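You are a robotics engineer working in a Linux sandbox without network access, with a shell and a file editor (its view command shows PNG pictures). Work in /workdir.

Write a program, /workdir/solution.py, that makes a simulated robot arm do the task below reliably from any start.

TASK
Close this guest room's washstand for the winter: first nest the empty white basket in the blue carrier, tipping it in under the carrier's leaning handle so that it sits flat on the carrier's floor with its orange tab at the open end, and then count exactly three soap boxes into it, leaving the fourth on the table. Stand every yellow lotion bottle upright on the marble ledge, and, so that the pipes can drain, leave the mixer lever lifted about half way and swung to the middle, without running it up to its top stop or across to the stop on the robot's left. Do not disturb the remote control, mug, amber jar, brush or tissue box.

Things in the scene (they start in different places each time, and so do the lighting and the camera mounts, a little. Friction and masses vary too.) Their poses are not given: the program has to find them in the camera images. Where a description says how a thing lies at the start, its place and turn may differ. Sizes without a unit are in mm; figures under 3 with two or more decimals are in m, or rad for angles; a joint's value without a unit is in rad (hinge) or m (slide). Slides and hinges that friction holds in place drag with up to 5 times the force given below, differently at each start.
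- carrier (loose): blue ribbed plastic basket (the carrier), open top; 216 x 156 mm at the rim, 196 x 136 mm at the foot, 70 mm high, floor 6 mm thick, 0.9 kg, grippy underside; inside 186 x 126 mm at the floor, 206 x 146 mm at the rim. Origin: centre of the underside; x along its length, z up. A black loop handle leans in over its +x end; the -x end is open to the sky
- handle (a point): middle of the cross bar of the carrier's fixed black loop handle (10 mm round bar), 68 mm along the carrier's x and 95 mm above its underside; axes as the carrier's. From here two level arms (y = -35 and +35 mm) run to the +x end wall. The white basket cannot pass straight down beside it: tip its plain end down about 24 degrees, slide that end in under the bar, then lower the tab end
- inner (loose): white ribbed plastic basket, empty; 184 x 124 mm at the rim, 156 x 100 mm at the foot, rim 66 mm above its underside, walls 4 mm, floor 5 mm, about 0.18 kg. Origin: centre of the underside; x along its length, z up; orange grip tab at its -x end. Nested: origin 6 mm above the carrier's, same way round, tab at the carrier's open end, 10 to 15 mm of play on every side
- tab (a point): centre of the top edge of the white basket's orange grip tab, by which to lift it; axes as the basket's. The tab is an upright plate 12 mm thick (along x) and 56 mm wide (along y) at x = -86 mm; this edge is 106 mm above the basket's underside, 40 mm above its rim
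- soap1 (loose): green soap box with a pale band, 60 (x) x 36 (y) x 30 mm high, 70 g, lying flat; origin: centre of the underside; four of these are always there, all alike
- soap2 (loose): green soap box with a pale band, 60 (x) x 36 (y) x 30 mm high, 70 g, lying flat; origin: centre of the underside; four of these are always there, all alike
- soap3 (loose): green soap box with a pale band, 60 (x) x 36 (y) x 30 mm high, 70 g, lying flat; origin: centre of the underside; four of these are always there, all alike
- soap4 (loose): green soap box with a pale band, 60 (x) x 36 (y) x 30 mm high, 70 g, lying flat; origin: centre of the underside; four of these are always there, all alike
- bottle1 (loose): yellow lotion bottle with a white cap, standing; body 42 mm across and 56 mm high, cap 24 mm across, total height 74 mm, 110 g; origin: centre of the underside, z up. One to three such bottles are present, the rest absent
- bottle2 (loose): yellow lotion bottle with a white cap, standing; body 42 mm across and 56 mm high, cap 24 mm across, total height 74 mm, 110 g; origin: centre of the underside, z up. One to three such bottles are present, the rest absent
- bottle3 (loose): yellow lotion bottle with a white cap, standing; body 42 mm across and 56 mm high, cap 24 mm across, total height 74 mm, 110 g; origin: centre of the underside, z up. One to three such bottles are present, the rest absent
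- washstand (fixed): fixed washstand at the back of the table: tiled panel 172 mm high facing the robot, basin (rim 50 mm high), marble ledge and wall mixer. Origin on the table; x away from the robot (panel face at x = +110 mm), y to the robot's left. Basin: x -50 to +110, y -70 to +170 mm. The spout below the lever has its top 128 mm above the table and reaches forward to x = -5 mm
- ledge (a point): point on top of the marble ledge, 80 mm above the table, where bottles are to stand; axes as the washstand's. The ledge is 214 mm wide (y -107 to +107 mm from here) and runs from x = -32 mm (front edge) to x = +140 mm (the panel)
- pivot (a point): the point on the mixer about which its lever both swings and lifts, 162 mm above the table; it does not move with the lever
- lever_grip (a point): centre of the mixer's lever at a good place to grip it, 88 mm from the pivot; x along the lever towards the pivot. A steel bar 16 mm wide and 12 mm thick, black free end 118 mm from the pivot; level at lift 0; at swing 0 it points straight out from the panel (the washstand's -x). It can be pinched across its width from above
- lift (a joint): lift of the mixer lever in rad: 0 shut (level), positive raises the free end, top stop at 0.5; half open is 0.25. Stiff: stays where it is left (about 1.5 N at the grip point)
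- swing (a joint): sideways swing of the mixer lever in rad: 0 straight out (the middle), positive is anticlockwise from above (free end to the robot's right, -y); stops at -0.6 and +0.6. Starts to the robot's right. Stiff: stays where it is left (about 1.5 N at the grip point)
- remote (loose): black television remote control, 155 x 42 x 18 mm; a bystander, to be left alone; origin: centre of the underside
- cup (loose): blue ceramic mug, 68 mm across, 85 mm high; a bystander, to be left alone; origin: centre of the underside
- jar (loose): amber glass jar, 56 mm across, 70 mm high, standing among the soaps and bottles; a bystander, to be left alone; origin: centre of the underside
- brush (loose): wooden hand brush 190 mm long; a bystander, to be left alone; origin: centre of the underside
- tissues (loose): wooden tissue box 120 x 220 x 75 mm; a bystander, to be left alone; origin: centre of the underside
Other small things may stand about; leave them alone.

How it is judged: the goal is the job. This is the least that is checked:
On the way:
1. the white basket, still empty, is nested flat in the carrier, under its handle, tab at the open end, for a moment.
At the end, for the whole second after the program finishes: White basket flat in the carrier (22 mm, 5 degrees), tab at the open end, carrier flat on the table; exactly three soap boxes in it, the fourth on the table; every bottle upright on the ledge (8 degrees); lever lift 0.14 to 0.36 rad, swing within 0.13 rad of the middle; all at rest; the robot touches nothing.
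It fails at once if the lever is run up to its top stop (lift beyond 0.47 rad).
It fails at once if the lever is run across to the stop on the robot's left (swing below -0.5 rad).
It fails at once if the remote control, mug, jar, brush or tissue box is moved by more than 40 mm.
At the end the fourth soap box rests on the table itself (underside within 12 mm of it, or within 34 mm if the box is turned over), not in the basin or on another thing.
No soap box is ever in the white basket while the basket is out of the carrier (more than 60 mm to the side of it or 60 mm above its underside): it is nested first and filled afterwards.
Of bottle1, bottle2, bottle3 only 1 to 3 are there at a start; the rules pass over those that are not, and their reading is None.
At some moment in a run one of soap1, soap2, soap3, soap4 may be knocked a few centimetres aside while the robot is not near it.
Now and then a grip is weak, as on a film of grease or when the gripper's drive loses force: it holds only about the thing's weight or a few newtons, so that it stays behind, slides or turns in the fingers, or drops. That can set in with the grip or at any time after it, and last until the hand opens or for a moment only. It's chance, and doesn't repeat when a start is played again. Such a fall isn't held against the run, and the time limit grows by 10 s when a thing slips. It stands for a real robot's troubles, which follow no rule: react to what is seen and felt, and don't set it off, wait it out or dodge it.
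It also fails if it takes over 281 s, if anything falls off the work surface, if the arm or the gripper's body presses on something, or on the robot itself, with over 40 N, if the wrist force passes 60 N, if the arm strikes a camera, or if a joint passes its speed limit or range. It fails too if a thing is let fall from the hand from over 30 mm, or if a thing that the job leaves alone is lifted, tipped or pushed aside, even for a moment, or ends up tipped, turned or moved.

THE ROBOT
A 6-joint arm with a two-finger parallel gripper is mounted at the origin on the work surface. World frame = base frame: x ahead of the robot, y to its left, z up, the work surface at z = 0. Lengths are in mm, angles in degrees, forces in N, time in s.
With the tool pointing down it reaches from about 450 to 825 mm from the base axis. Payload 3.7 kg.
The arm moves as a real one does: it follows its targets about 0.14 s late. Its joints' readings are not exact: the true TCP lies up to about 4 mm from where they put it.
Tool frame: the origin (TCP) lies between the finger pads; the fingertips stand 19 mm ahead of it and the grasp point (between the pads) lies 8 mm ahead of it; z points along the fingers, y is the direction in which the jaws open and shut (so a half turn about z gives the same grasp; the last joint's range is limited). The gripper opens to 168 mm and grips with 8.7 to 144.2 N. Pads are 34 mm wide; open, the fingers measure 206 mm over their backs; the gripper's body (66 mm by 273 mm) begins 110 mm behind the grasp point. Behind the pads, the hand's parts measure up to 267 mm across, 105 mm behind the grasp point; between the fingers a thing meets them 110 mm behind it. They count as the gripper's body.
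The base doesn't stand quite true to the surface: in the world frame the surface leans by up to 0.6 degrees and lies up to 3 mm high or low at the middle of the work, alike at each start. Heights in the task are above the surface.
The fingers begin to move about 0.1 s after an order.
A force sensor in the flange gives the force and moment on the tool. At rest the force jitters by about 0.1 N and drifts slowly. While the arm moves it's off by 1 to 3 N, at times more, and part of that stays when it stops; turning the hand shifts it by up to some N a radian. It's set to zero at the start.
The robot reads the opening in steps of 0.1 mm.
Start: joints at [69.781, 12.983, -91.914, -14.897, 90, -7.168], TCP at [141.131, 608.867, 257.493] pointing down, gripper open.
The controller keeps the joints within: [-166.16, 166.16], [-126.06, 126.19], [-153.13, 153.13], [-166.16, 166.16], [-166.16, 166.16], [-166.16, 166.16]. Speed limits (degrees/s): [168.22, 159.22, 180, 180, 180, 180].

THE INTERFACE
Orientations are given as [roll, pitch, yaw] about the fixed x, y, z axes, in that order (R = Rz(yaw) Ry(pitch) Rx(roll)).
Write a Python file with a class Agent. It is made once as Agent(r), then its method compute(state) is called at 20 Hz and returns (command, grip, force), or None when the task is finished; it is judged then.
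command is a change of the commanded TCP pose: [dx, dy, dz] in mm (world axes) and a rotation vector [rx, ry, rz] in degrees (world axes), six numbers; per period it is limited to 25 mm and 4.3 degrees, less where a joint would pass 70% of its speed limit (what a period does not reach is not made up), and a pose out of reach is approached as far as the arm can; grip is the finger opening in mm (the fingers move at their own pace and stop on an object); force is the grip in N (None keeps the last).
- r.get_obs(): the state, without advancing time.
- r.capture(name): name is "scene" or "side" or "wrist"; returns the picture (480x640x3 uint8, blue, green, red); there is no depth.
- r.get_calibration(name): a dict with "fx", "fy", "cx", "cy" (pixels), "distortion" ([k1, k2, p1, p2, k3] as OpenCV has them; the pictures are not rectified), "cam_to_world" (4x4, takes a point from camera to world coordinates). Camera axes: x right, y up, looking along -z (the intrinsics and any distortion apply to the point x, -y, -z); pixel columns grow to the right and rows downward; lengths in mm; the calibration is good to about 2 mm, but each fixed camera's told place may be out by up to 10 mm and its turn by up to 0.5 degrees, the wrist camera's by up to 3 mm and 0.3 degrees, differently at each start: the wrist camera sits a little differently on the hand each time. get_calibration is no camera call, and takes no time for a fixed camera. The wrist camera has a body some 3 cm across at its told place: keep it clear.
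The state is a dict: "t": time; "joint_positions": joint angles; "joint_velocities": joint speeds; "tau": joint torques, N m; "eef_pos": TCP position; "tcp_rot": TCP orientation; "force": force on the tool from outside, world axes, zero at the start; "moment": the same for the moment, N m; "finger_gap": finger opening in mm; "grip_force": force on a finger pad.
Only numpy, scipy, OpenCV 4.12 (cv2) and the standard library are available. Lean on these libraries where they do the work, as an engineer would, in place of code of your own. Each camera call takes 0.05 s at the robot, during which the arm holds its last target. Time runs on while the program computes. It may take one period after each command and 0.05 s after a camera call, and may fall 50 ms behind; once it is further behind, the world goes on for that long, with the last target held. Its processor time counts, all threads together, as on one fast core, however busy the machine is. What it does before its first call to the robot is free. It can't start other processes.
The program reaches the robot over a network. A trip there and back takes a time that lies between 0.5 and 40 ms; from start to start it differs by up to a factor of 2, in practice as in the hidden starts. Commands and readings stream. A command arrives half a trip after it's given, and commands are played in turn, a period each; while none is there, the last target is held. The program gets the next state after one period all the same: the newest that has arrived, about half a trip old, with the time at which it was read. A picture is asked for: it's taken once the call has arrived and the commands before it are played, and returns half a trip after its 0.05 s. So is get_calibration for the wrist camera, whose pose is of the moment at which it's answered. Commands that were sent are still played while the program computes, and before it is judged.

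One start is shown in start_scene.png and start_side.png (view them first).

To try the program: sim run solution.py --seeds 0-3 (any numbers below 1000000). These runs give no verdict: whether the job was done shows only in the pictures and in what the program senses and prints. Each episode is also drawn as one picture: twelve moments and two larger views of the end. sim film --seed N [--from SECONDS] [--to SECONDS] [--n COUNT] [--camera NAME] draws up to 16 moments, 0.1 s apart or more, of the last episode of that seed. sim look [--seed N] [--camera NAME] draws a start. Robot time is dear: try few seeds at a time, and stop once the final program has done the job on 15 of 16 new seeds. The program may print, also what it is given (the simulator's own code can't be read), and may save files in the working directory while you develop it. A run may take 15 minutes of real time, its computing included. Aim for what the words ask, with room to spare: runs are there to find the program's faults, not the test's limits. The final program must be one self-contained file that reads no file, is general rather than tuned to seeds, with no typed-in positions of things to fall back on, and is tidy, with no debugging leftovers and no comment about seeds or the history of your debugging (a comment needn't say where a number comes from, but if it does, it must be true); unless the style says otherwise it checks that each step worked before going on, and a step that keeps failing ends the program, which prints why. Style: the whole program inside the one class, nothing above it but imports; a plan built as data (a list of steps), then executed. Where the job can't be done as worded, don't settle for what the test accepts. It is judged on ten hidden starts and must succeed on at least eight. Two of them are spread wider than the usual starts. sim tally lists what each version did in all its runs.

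View /workdir/start_scene.png

View /workdir/start_side.png

```bash
cd /workdir; ls -la; sim --help; sim run --help; sim look --help; sim film --help; nproc; python3 -V
```

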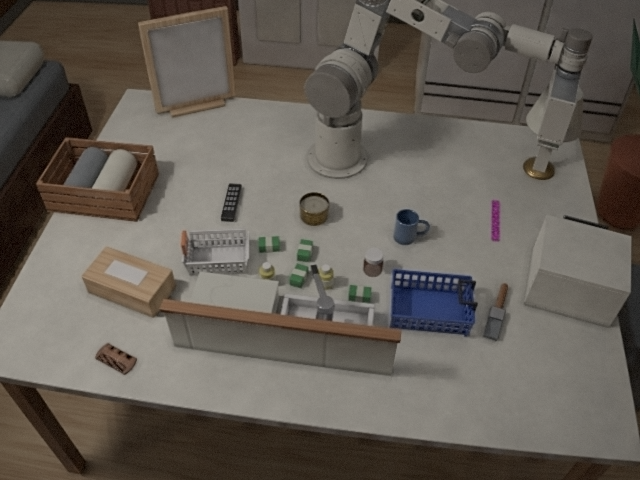

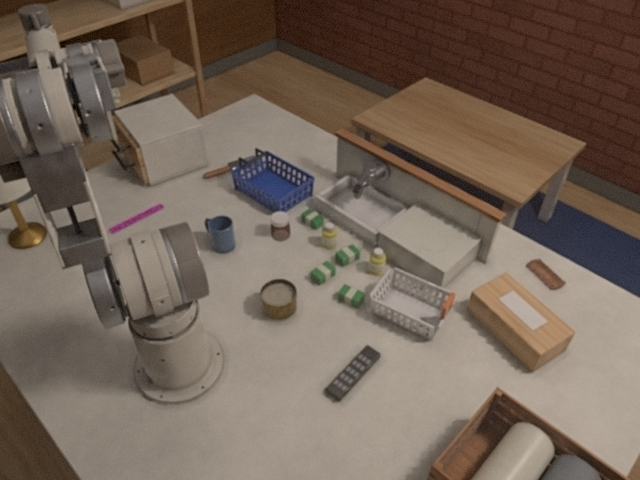

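```text
total 824
drwxr-xr-x  3 agent agent   4096 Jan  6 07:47 .
drwxr-xr-x 23 root  root    4096 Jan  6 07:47 ..
drwxr-xr-x  2 agent agent   4096 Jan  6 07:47 pics
-rw-r--r--  1 agent agent 399459 Jan  1  1970 start_scene.png
-rw-r--r--  1 agent agent 429451 Jan  1  1970 start_side.png
usage: sim [-h] {run,look,film,tally} ...

positional arguments:
  {run,look,film,tally}

options:
  -h, --help            show this help message and exit
usage: sim run [-h] [--seeds SEEDS] [--film] program

positional arguments:
  program

options:
  -h, --help     show this help message and exit
  --seeds SEEDS
  --film
usage: sim look [-h] [--seed SEED] [--camera CAMERA]

options:
  -h, --help       show this help message and exit
  --seed SEED
  --camera CAMERA
usage: sim film [-h] [--seed SEED] [--from START] [--to STOP] [--n N]
                [--camera CAMERA]

options:
  -h, --help       show this help message and exit
  --seed SEED
  --from START
  --to STOP
  --n N
  --camera CAMERA
4
Python 3.13.15
```

```bash
cd /workdir; mkdir -p d; cat > probe.py <<'E'
import numpy as np, cv2, pickle, time, os
class Agent:
    def __init__(s,r):
        s.r=r
        o=r.get_obs(); print(o)
        d={'obs':o}
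        for n in ['scene','side','wrist']:
            d[n]=(r.capture(n),r.get_calibration(n)); print(n,d[n][1])
        k=len([f for f in os.listdir('d') if f.startswith('s')])
        pickle.dump(d,open('d/s%d_%d.pk'%(k,int(time.time()*1000)%100000),'wb'))
    def compute(s,st): return None
E
sim run probe.py --seeds 0-0; ls d pics; sim look --seed 1; sim tally
```

```text
seed 0: ran (1.55 s)
  peaks (forces smoothed over 0.04 s; joint_speed as a share of its limit): {'wrist_N': 0.03, 'joint_speed': 0.0}
  printed:
    {'t': 0.0, 'joint_positions': array([ 69.78059882,  12.98483909, -91.91568043, -14.86969621,
            90.00084468,  -7.16814527]), 'joint_velocities': array([ 0.05006584, -0.02739766, -0.06994788, -0.0321143 , -0.06563524,
           -0.0131391 ]), 'tau': array([-3.31029511e-01, -4.99028568e+01,  3.70380463e+01, -8.79412759e+00,
           -5.34923126e-02,  3.28611862e-03]), 'eef_pos': array([141.07430991, 608.72504036, 257.34906252]), 'tcp_rot': array([-1.79995316e+02,  3.04769967e-02,  7.69487451e+01]), 'force': array([0., 0., 0.]), 'moment': array([-3.66622527e-05, -5.15849608e-04,  3.12042793e-04]), 'grip_force': 0.0, 'finger_gap': 168.018}
    scene {'fx': 632.7924404387313, 'fy': 632.7924404387313, 'cx': 321.0632758903048, 'cy': 234.42138520388073, 'distortion': array([-0.13959383,  0.        ,  0.        ,  0.        ,  0.        ]), 'cam_to_world': array([[-1.08784930e-01, -7.30547377e-01,  6.74141208e-01,
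             1.60261659e+03],
           [ 9.93940020e-01, -9.07037297e-02,  6.20972629e-02,
             1.05794225e+02],
           [ 1.57821294e-02,  6.76811172e-01,  7.35987474e-01,
             1.37406263e+03],
           [ 0.00000000e+00,  0.00000000e+00,  0.00000000e+00,
             1.00000000e+00]])}
    side {'fx': 539.9817953575666, 'fy': 539.9817953575666, 'cx': 316.150670180874, 'cy': 232.2489553511631, 'distortion': array([-0.05164936,  0.        ,  0.        ,  0.        ,  0.        ]), 'cam_to_world': array([[ 6.76175084e-01,  5.07979074e-01, -5.33614575e-01,
            -2.93980192e+02],
           [-7.36393025e-01,  4.43741662e-01, -5.10704073e-01,
            -7.22425055e+02],
           [-2.26399636e-02,  7.38275421e-01,  6.74119303e-01,
             1.06102297e+03],
           [ 0.00000000e+00,  0.00000000e+00,  0.00000000e+00,
             1.00000000e+00]])}
    wrist {'fx': 389.53236779935696, 'fy': 389.53236779935696, 'cx': 319.6241592994373, 'cy': 228.53429250605882, 'distortion': array([-0.04517391,  0.        ,  0.        ,  0.        ,  0.        ]), 'cam_to_world': array([[ 9.74072956e-01,  2.16548108e-01,  6.54888870e-02,
             1.44015519e+02],
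           [-2.26234039e-01,  9.32614862e-01,  2.81154192e-01,
             7.08867873e+02],
           [-1.92501089e-04, -2.88680510e-01,  9.57425468e-01,
             4.58691299e+02],
           [ 0.00000000e+00,  0.00000000e+00,  0.00000000e+00,
             1.00000000e+00]])}
1 run
d:
s0_917.pk

pics:
picture: /workdir/pics/look_1.png
version 1, probe.py: 1 runs, on seeds 0; peak wrist force 0 N, highest fall 0 mm, largest shift of a thing to be left alone 0 mm
The program as it stands hasn't run.
```

```bash
cd /workdir; for i in 2 3 4 5 6 7 8 9; do sim look --seed $i; done; sim look --seed 1 --camera wrist; ls pics; python3 -c "
import cv2,glob
for f in glob.glob('pics/*'): print(f,cv2.imread(f).shape)"
```

View /workdir/pics/look_1.png

```text
picture: /workdir/pics/look_2.png
picture: /workdir/pics/look_3.png
picture: /workdir/pics/look_4.png
picture: /workdir/pics/look_5.png
picture: /workdir/pics/look_6.png
picture: /workdir/pics/look_7.png
picture: /workdir/pics/look_8.png
picture: /workdir/pics/look_9.png
picture: /workdir/pics/look_10.png
look_1.png
look_10.png
look_2.png
look_3.png
look_4.png
look_5.png
look_6.png
look_7.png
look_8.png
look_9.png
pics/look_5.png (480, 640, 3)
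pics/look_10.png (480, 640, 3)
pics/look_8.png (480, 640, 3)
pics/look_9.png (480, 640, 3)
pics/look_4.png (480, 640, 3)
pics/look_3.png (480, 640, 3)
pics/look_6.png (480, 640, 3)
pics/look_7.png (480, 640, 3)
pics/look_1.png (480, 640, 3)
pics/look_2.png (480, 640, 3)
```

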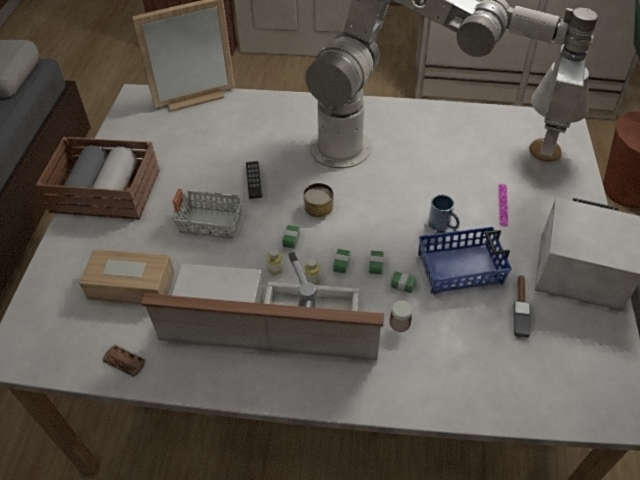

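```bash
cd /workdir; python3 -c "
import cv2,numpy as np
im=[cv2.resize(cv2.imread('pics/look_%d.png'%i)[130:400,20:620],None,fx=1.5,fy=1.5) for i in range(2,10)]
cv2.imwrite('m.png',np.vstack([np.hstack(im[i:i+2]) for i in range(0,8,2)]))"
```

View /workdir/m.png

View /workdir/pics/look_10.png

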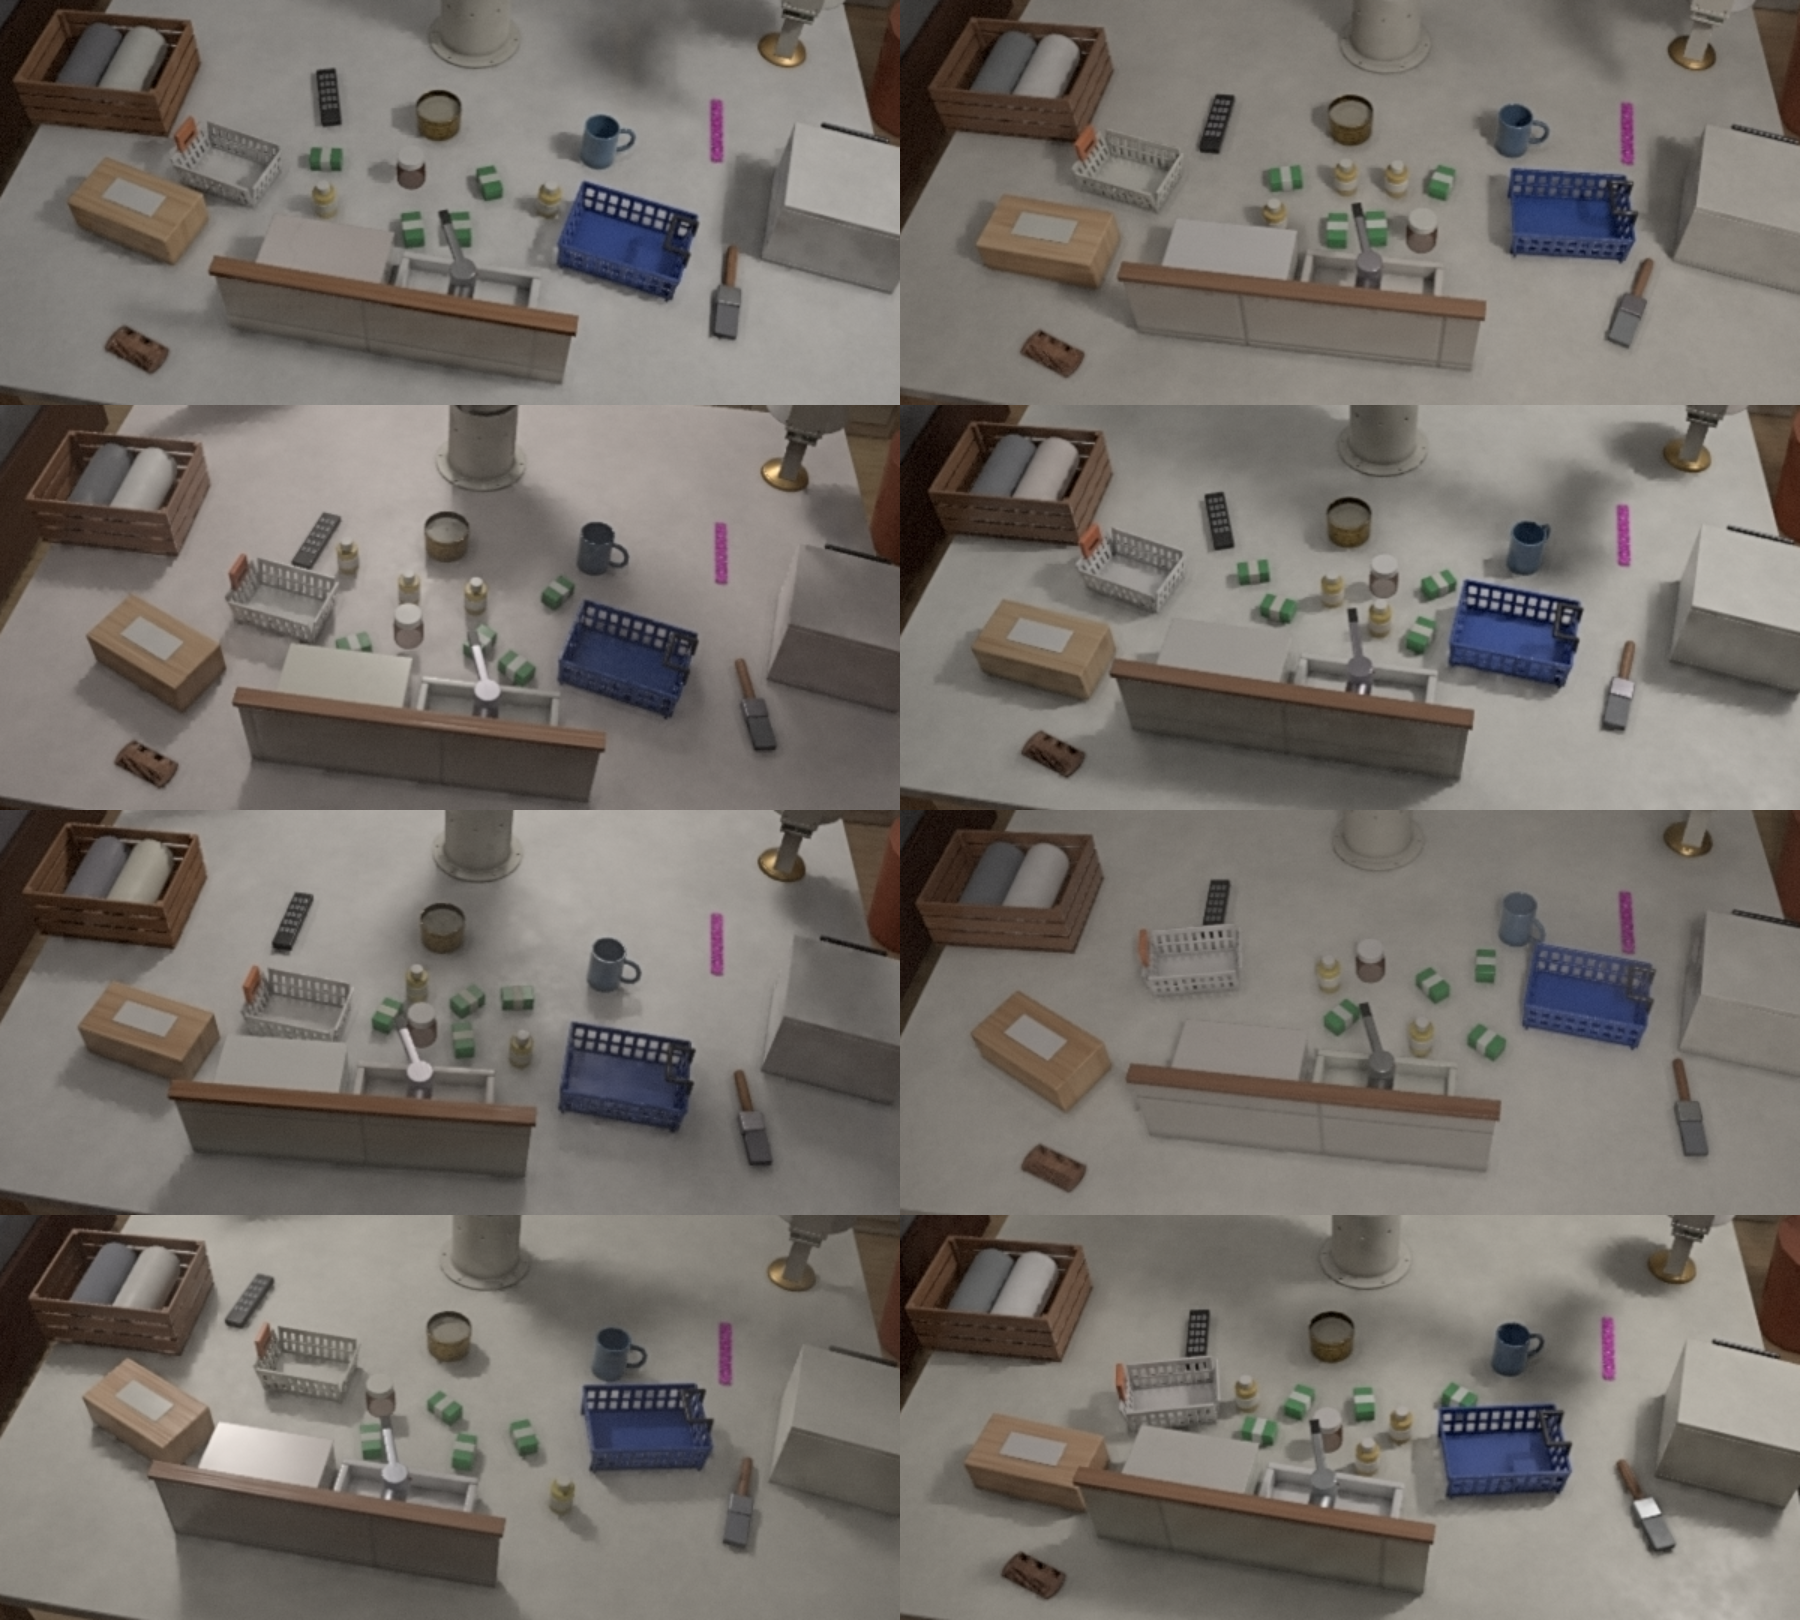

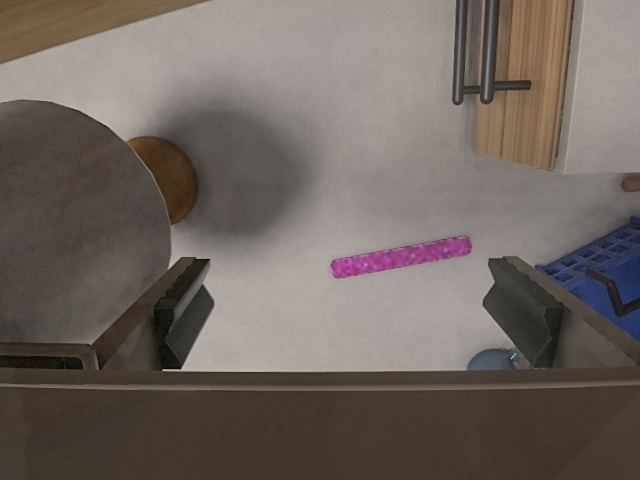

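```bash
cd /workdir; rm d/*; cat > probe.py <<'E'
import numpy as np, cv2, pickle, time, os
from scipy.spatial.transform import Rotation as Rot
class Agent:
    def __init__(s,r):
        s.r=r; s.g=s.run(); s.grip=168; s.log=[]; s.views=[]
    def compute(s,st):
        s.st=st; s.log.append(st)
        c=next(s.g,None)
        return None if c is None else (c,s.grip,None)
    def move(s,p,yaw,v=350):
        p0=s.st['eef_pos'];R0=Rot.from_euler('xyz',s.st['tcp_rot'],degrees=True)
        R=Rot.from_euler('xyz',[180,0,yaw],degrees=True)
        d=np.r_[np.array(p)-p0,(R*R0.inv()).as_rotvec(degrees=True)]
        n=int(max(np.linalg.norm(d[:3])/v*1.5,np.linalg.norm(d[3:])/70*1.5,.4)*20)+1
        u=np.linspace(0,1,n+1);u=u*u*(3-2*u)
        for k in np.diff(u): yield d*k
        for k in range(8): yield np.zeros(6)
        print(s.st['t'],p,s.st['eef_pos'].round(1),s.st['tcp_rot'].round(2),s.st['joint_positions'].round(1),s.st['force'].round(1))
    def snap(s,n):
        s.views.append((n,s.r.capture(n),s.r.get_calibration(n),s.st))
    def run(s):
        for n in ['scene','side','wrist']: s.snap(n)
        yield from s.move([450,380,330],30)
        for p,yaw in [([620,300,300],0),([660,50,300],0),([620,-220,300],0)]:
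            yield from s.move(p,yaw); s.snap('wrist')
        if len(os.listdir('d'))==0:
            for p,yaw in [([560,-220,200],0),([660,50,230],0),([620,50,230],90),([620,300,180],0)]:
                s.grip=60 if yaw==90 else 0 if p[1]==300 else 168
                yield from s.move(p,yaw); s.snap('wrist'); s.snap('side'); s.snap('scene')
        pickle.dump((s.views,s.log),open('d/s%d_%d.pk'%(len(os.listdir('d')),int(time.time()*1000)%100000),'wb'))
E
sim run probe.py --seeds 0; sim run probe.py --seeds 4-9|grep seed; ls d pics
```

```text
seed 0: ran (16.61 s)
  peaks (forces smoothed over 0.04 s; joint_speed as a share of its limit): {'wrist_N': 3.61, 'joint_speed': 0.48}
  printed:
    2.3417 [450, 380, 330] [449.6 380.4 330.2] [-1.800e+02 -4.000e-02  3.005e+01] [ 32.6   4.8 -88.4  -3.3  90.    2.6] [ 2.8 -1.7 -0.3]
    3.5917 [620, 300, 300] [620.4 300.  301.4] [-1.7998e+02 -1.3000e-01 -1.0000e-02] [ 19.3  22.7 -71.4  -4.2  90.   19.3] [ 3.5 -4.1  0.2]
    5.1917 [660, 50, 300] [660.   50.6 298.7] [1.7997e+02 1.2000e-01 3.0000e-02] [ -2.4  18.1 -77.9  -5.9  90.   -2.4] [ 3.6 -4.6  0. ]
    6.8917 [620, -220, 300] [ 620.3 -220.1  299.9] [ 1.7999e+02  2.0000e-02 -0.0000e+00] [-26.3  17.3 -78.8  -6.1  90.  -26.3] [ 3.8 -4.2  0.2]
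    7.9417 [560, -220, 200] [ 560.7 -220.9  200.9] [ 1.7997e+02 -7.0000e-02 -4.0000e-02] [ -28.9   12.7 -103.   -25.7   90.   -28.9] [ 4.  -4.3  0.4]
    9.8417 [660, 50, 230] [658.9  49.5 229.1] [-1.7993e+02  7.0000e-02 -9.0000e-02] [ -2.5  20.3 -87.5 -17.7  90.1  -2.4] [ 3.9 -4.9  0.2]
    12.4417 [620, 50, 230] [620.2  50.6 229.8] [179.99   0.    90.05] [ -2.5  13.9 -95.8 -19.8  90.  -92.6] [-1.3  0.6 -0. ]
    15.0417 [620, 300, 180] [620.1 299.7 180.5] [ 1.7999e+02 -4.0000e-02 -0.0000e+00] [ 19.3  27.7 -86.  -23.8  90.   19.3] [ 3.7 -4.7 -0.2]
seed 0 drawn, picture: /workdir/pics/film_2_0.png
1 run
seed 4: ran (8.3 s)
seed 5: ran (8.3 s)
seed 6: ran (8.22 s)
seed 7: ran (8.33 s)
seed 8: ran (8.33 s)
seed 9: ran (8.3 s)
seed 4 drawn, picture: /workdir/pics/film_8_4.png
seed 5 drawn, picture: /workdir/pics/film_8_5.png
seed 6 drawn, picture: /workdir/pics/film_8_6.png
seed 7 drawn, picture: /workdir/pics/film_8_7.png
seed 8 drawn, picture: /workdir/pics/film_8_8.png
seed 9 drawn, picture: /workdir/pics/film_8_9.png
d:
s0_95432.pk
s1_7900.pk
s2_7996.pk
s3_8237.pk
s4_8424.pk
s5_17645.pk
s6_17812.pk

pics:
film_2_0.png
film_8_4.png
film_8_5.png
film_8_6.png
film_8_7.png
film_8_8.png
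film_8_9.png
look_1.png
look_10.png
look_2.png
look_3.png
look_4.png
look_5.png
look_6.png
look_7.png
look_8.png
look_9.png
```

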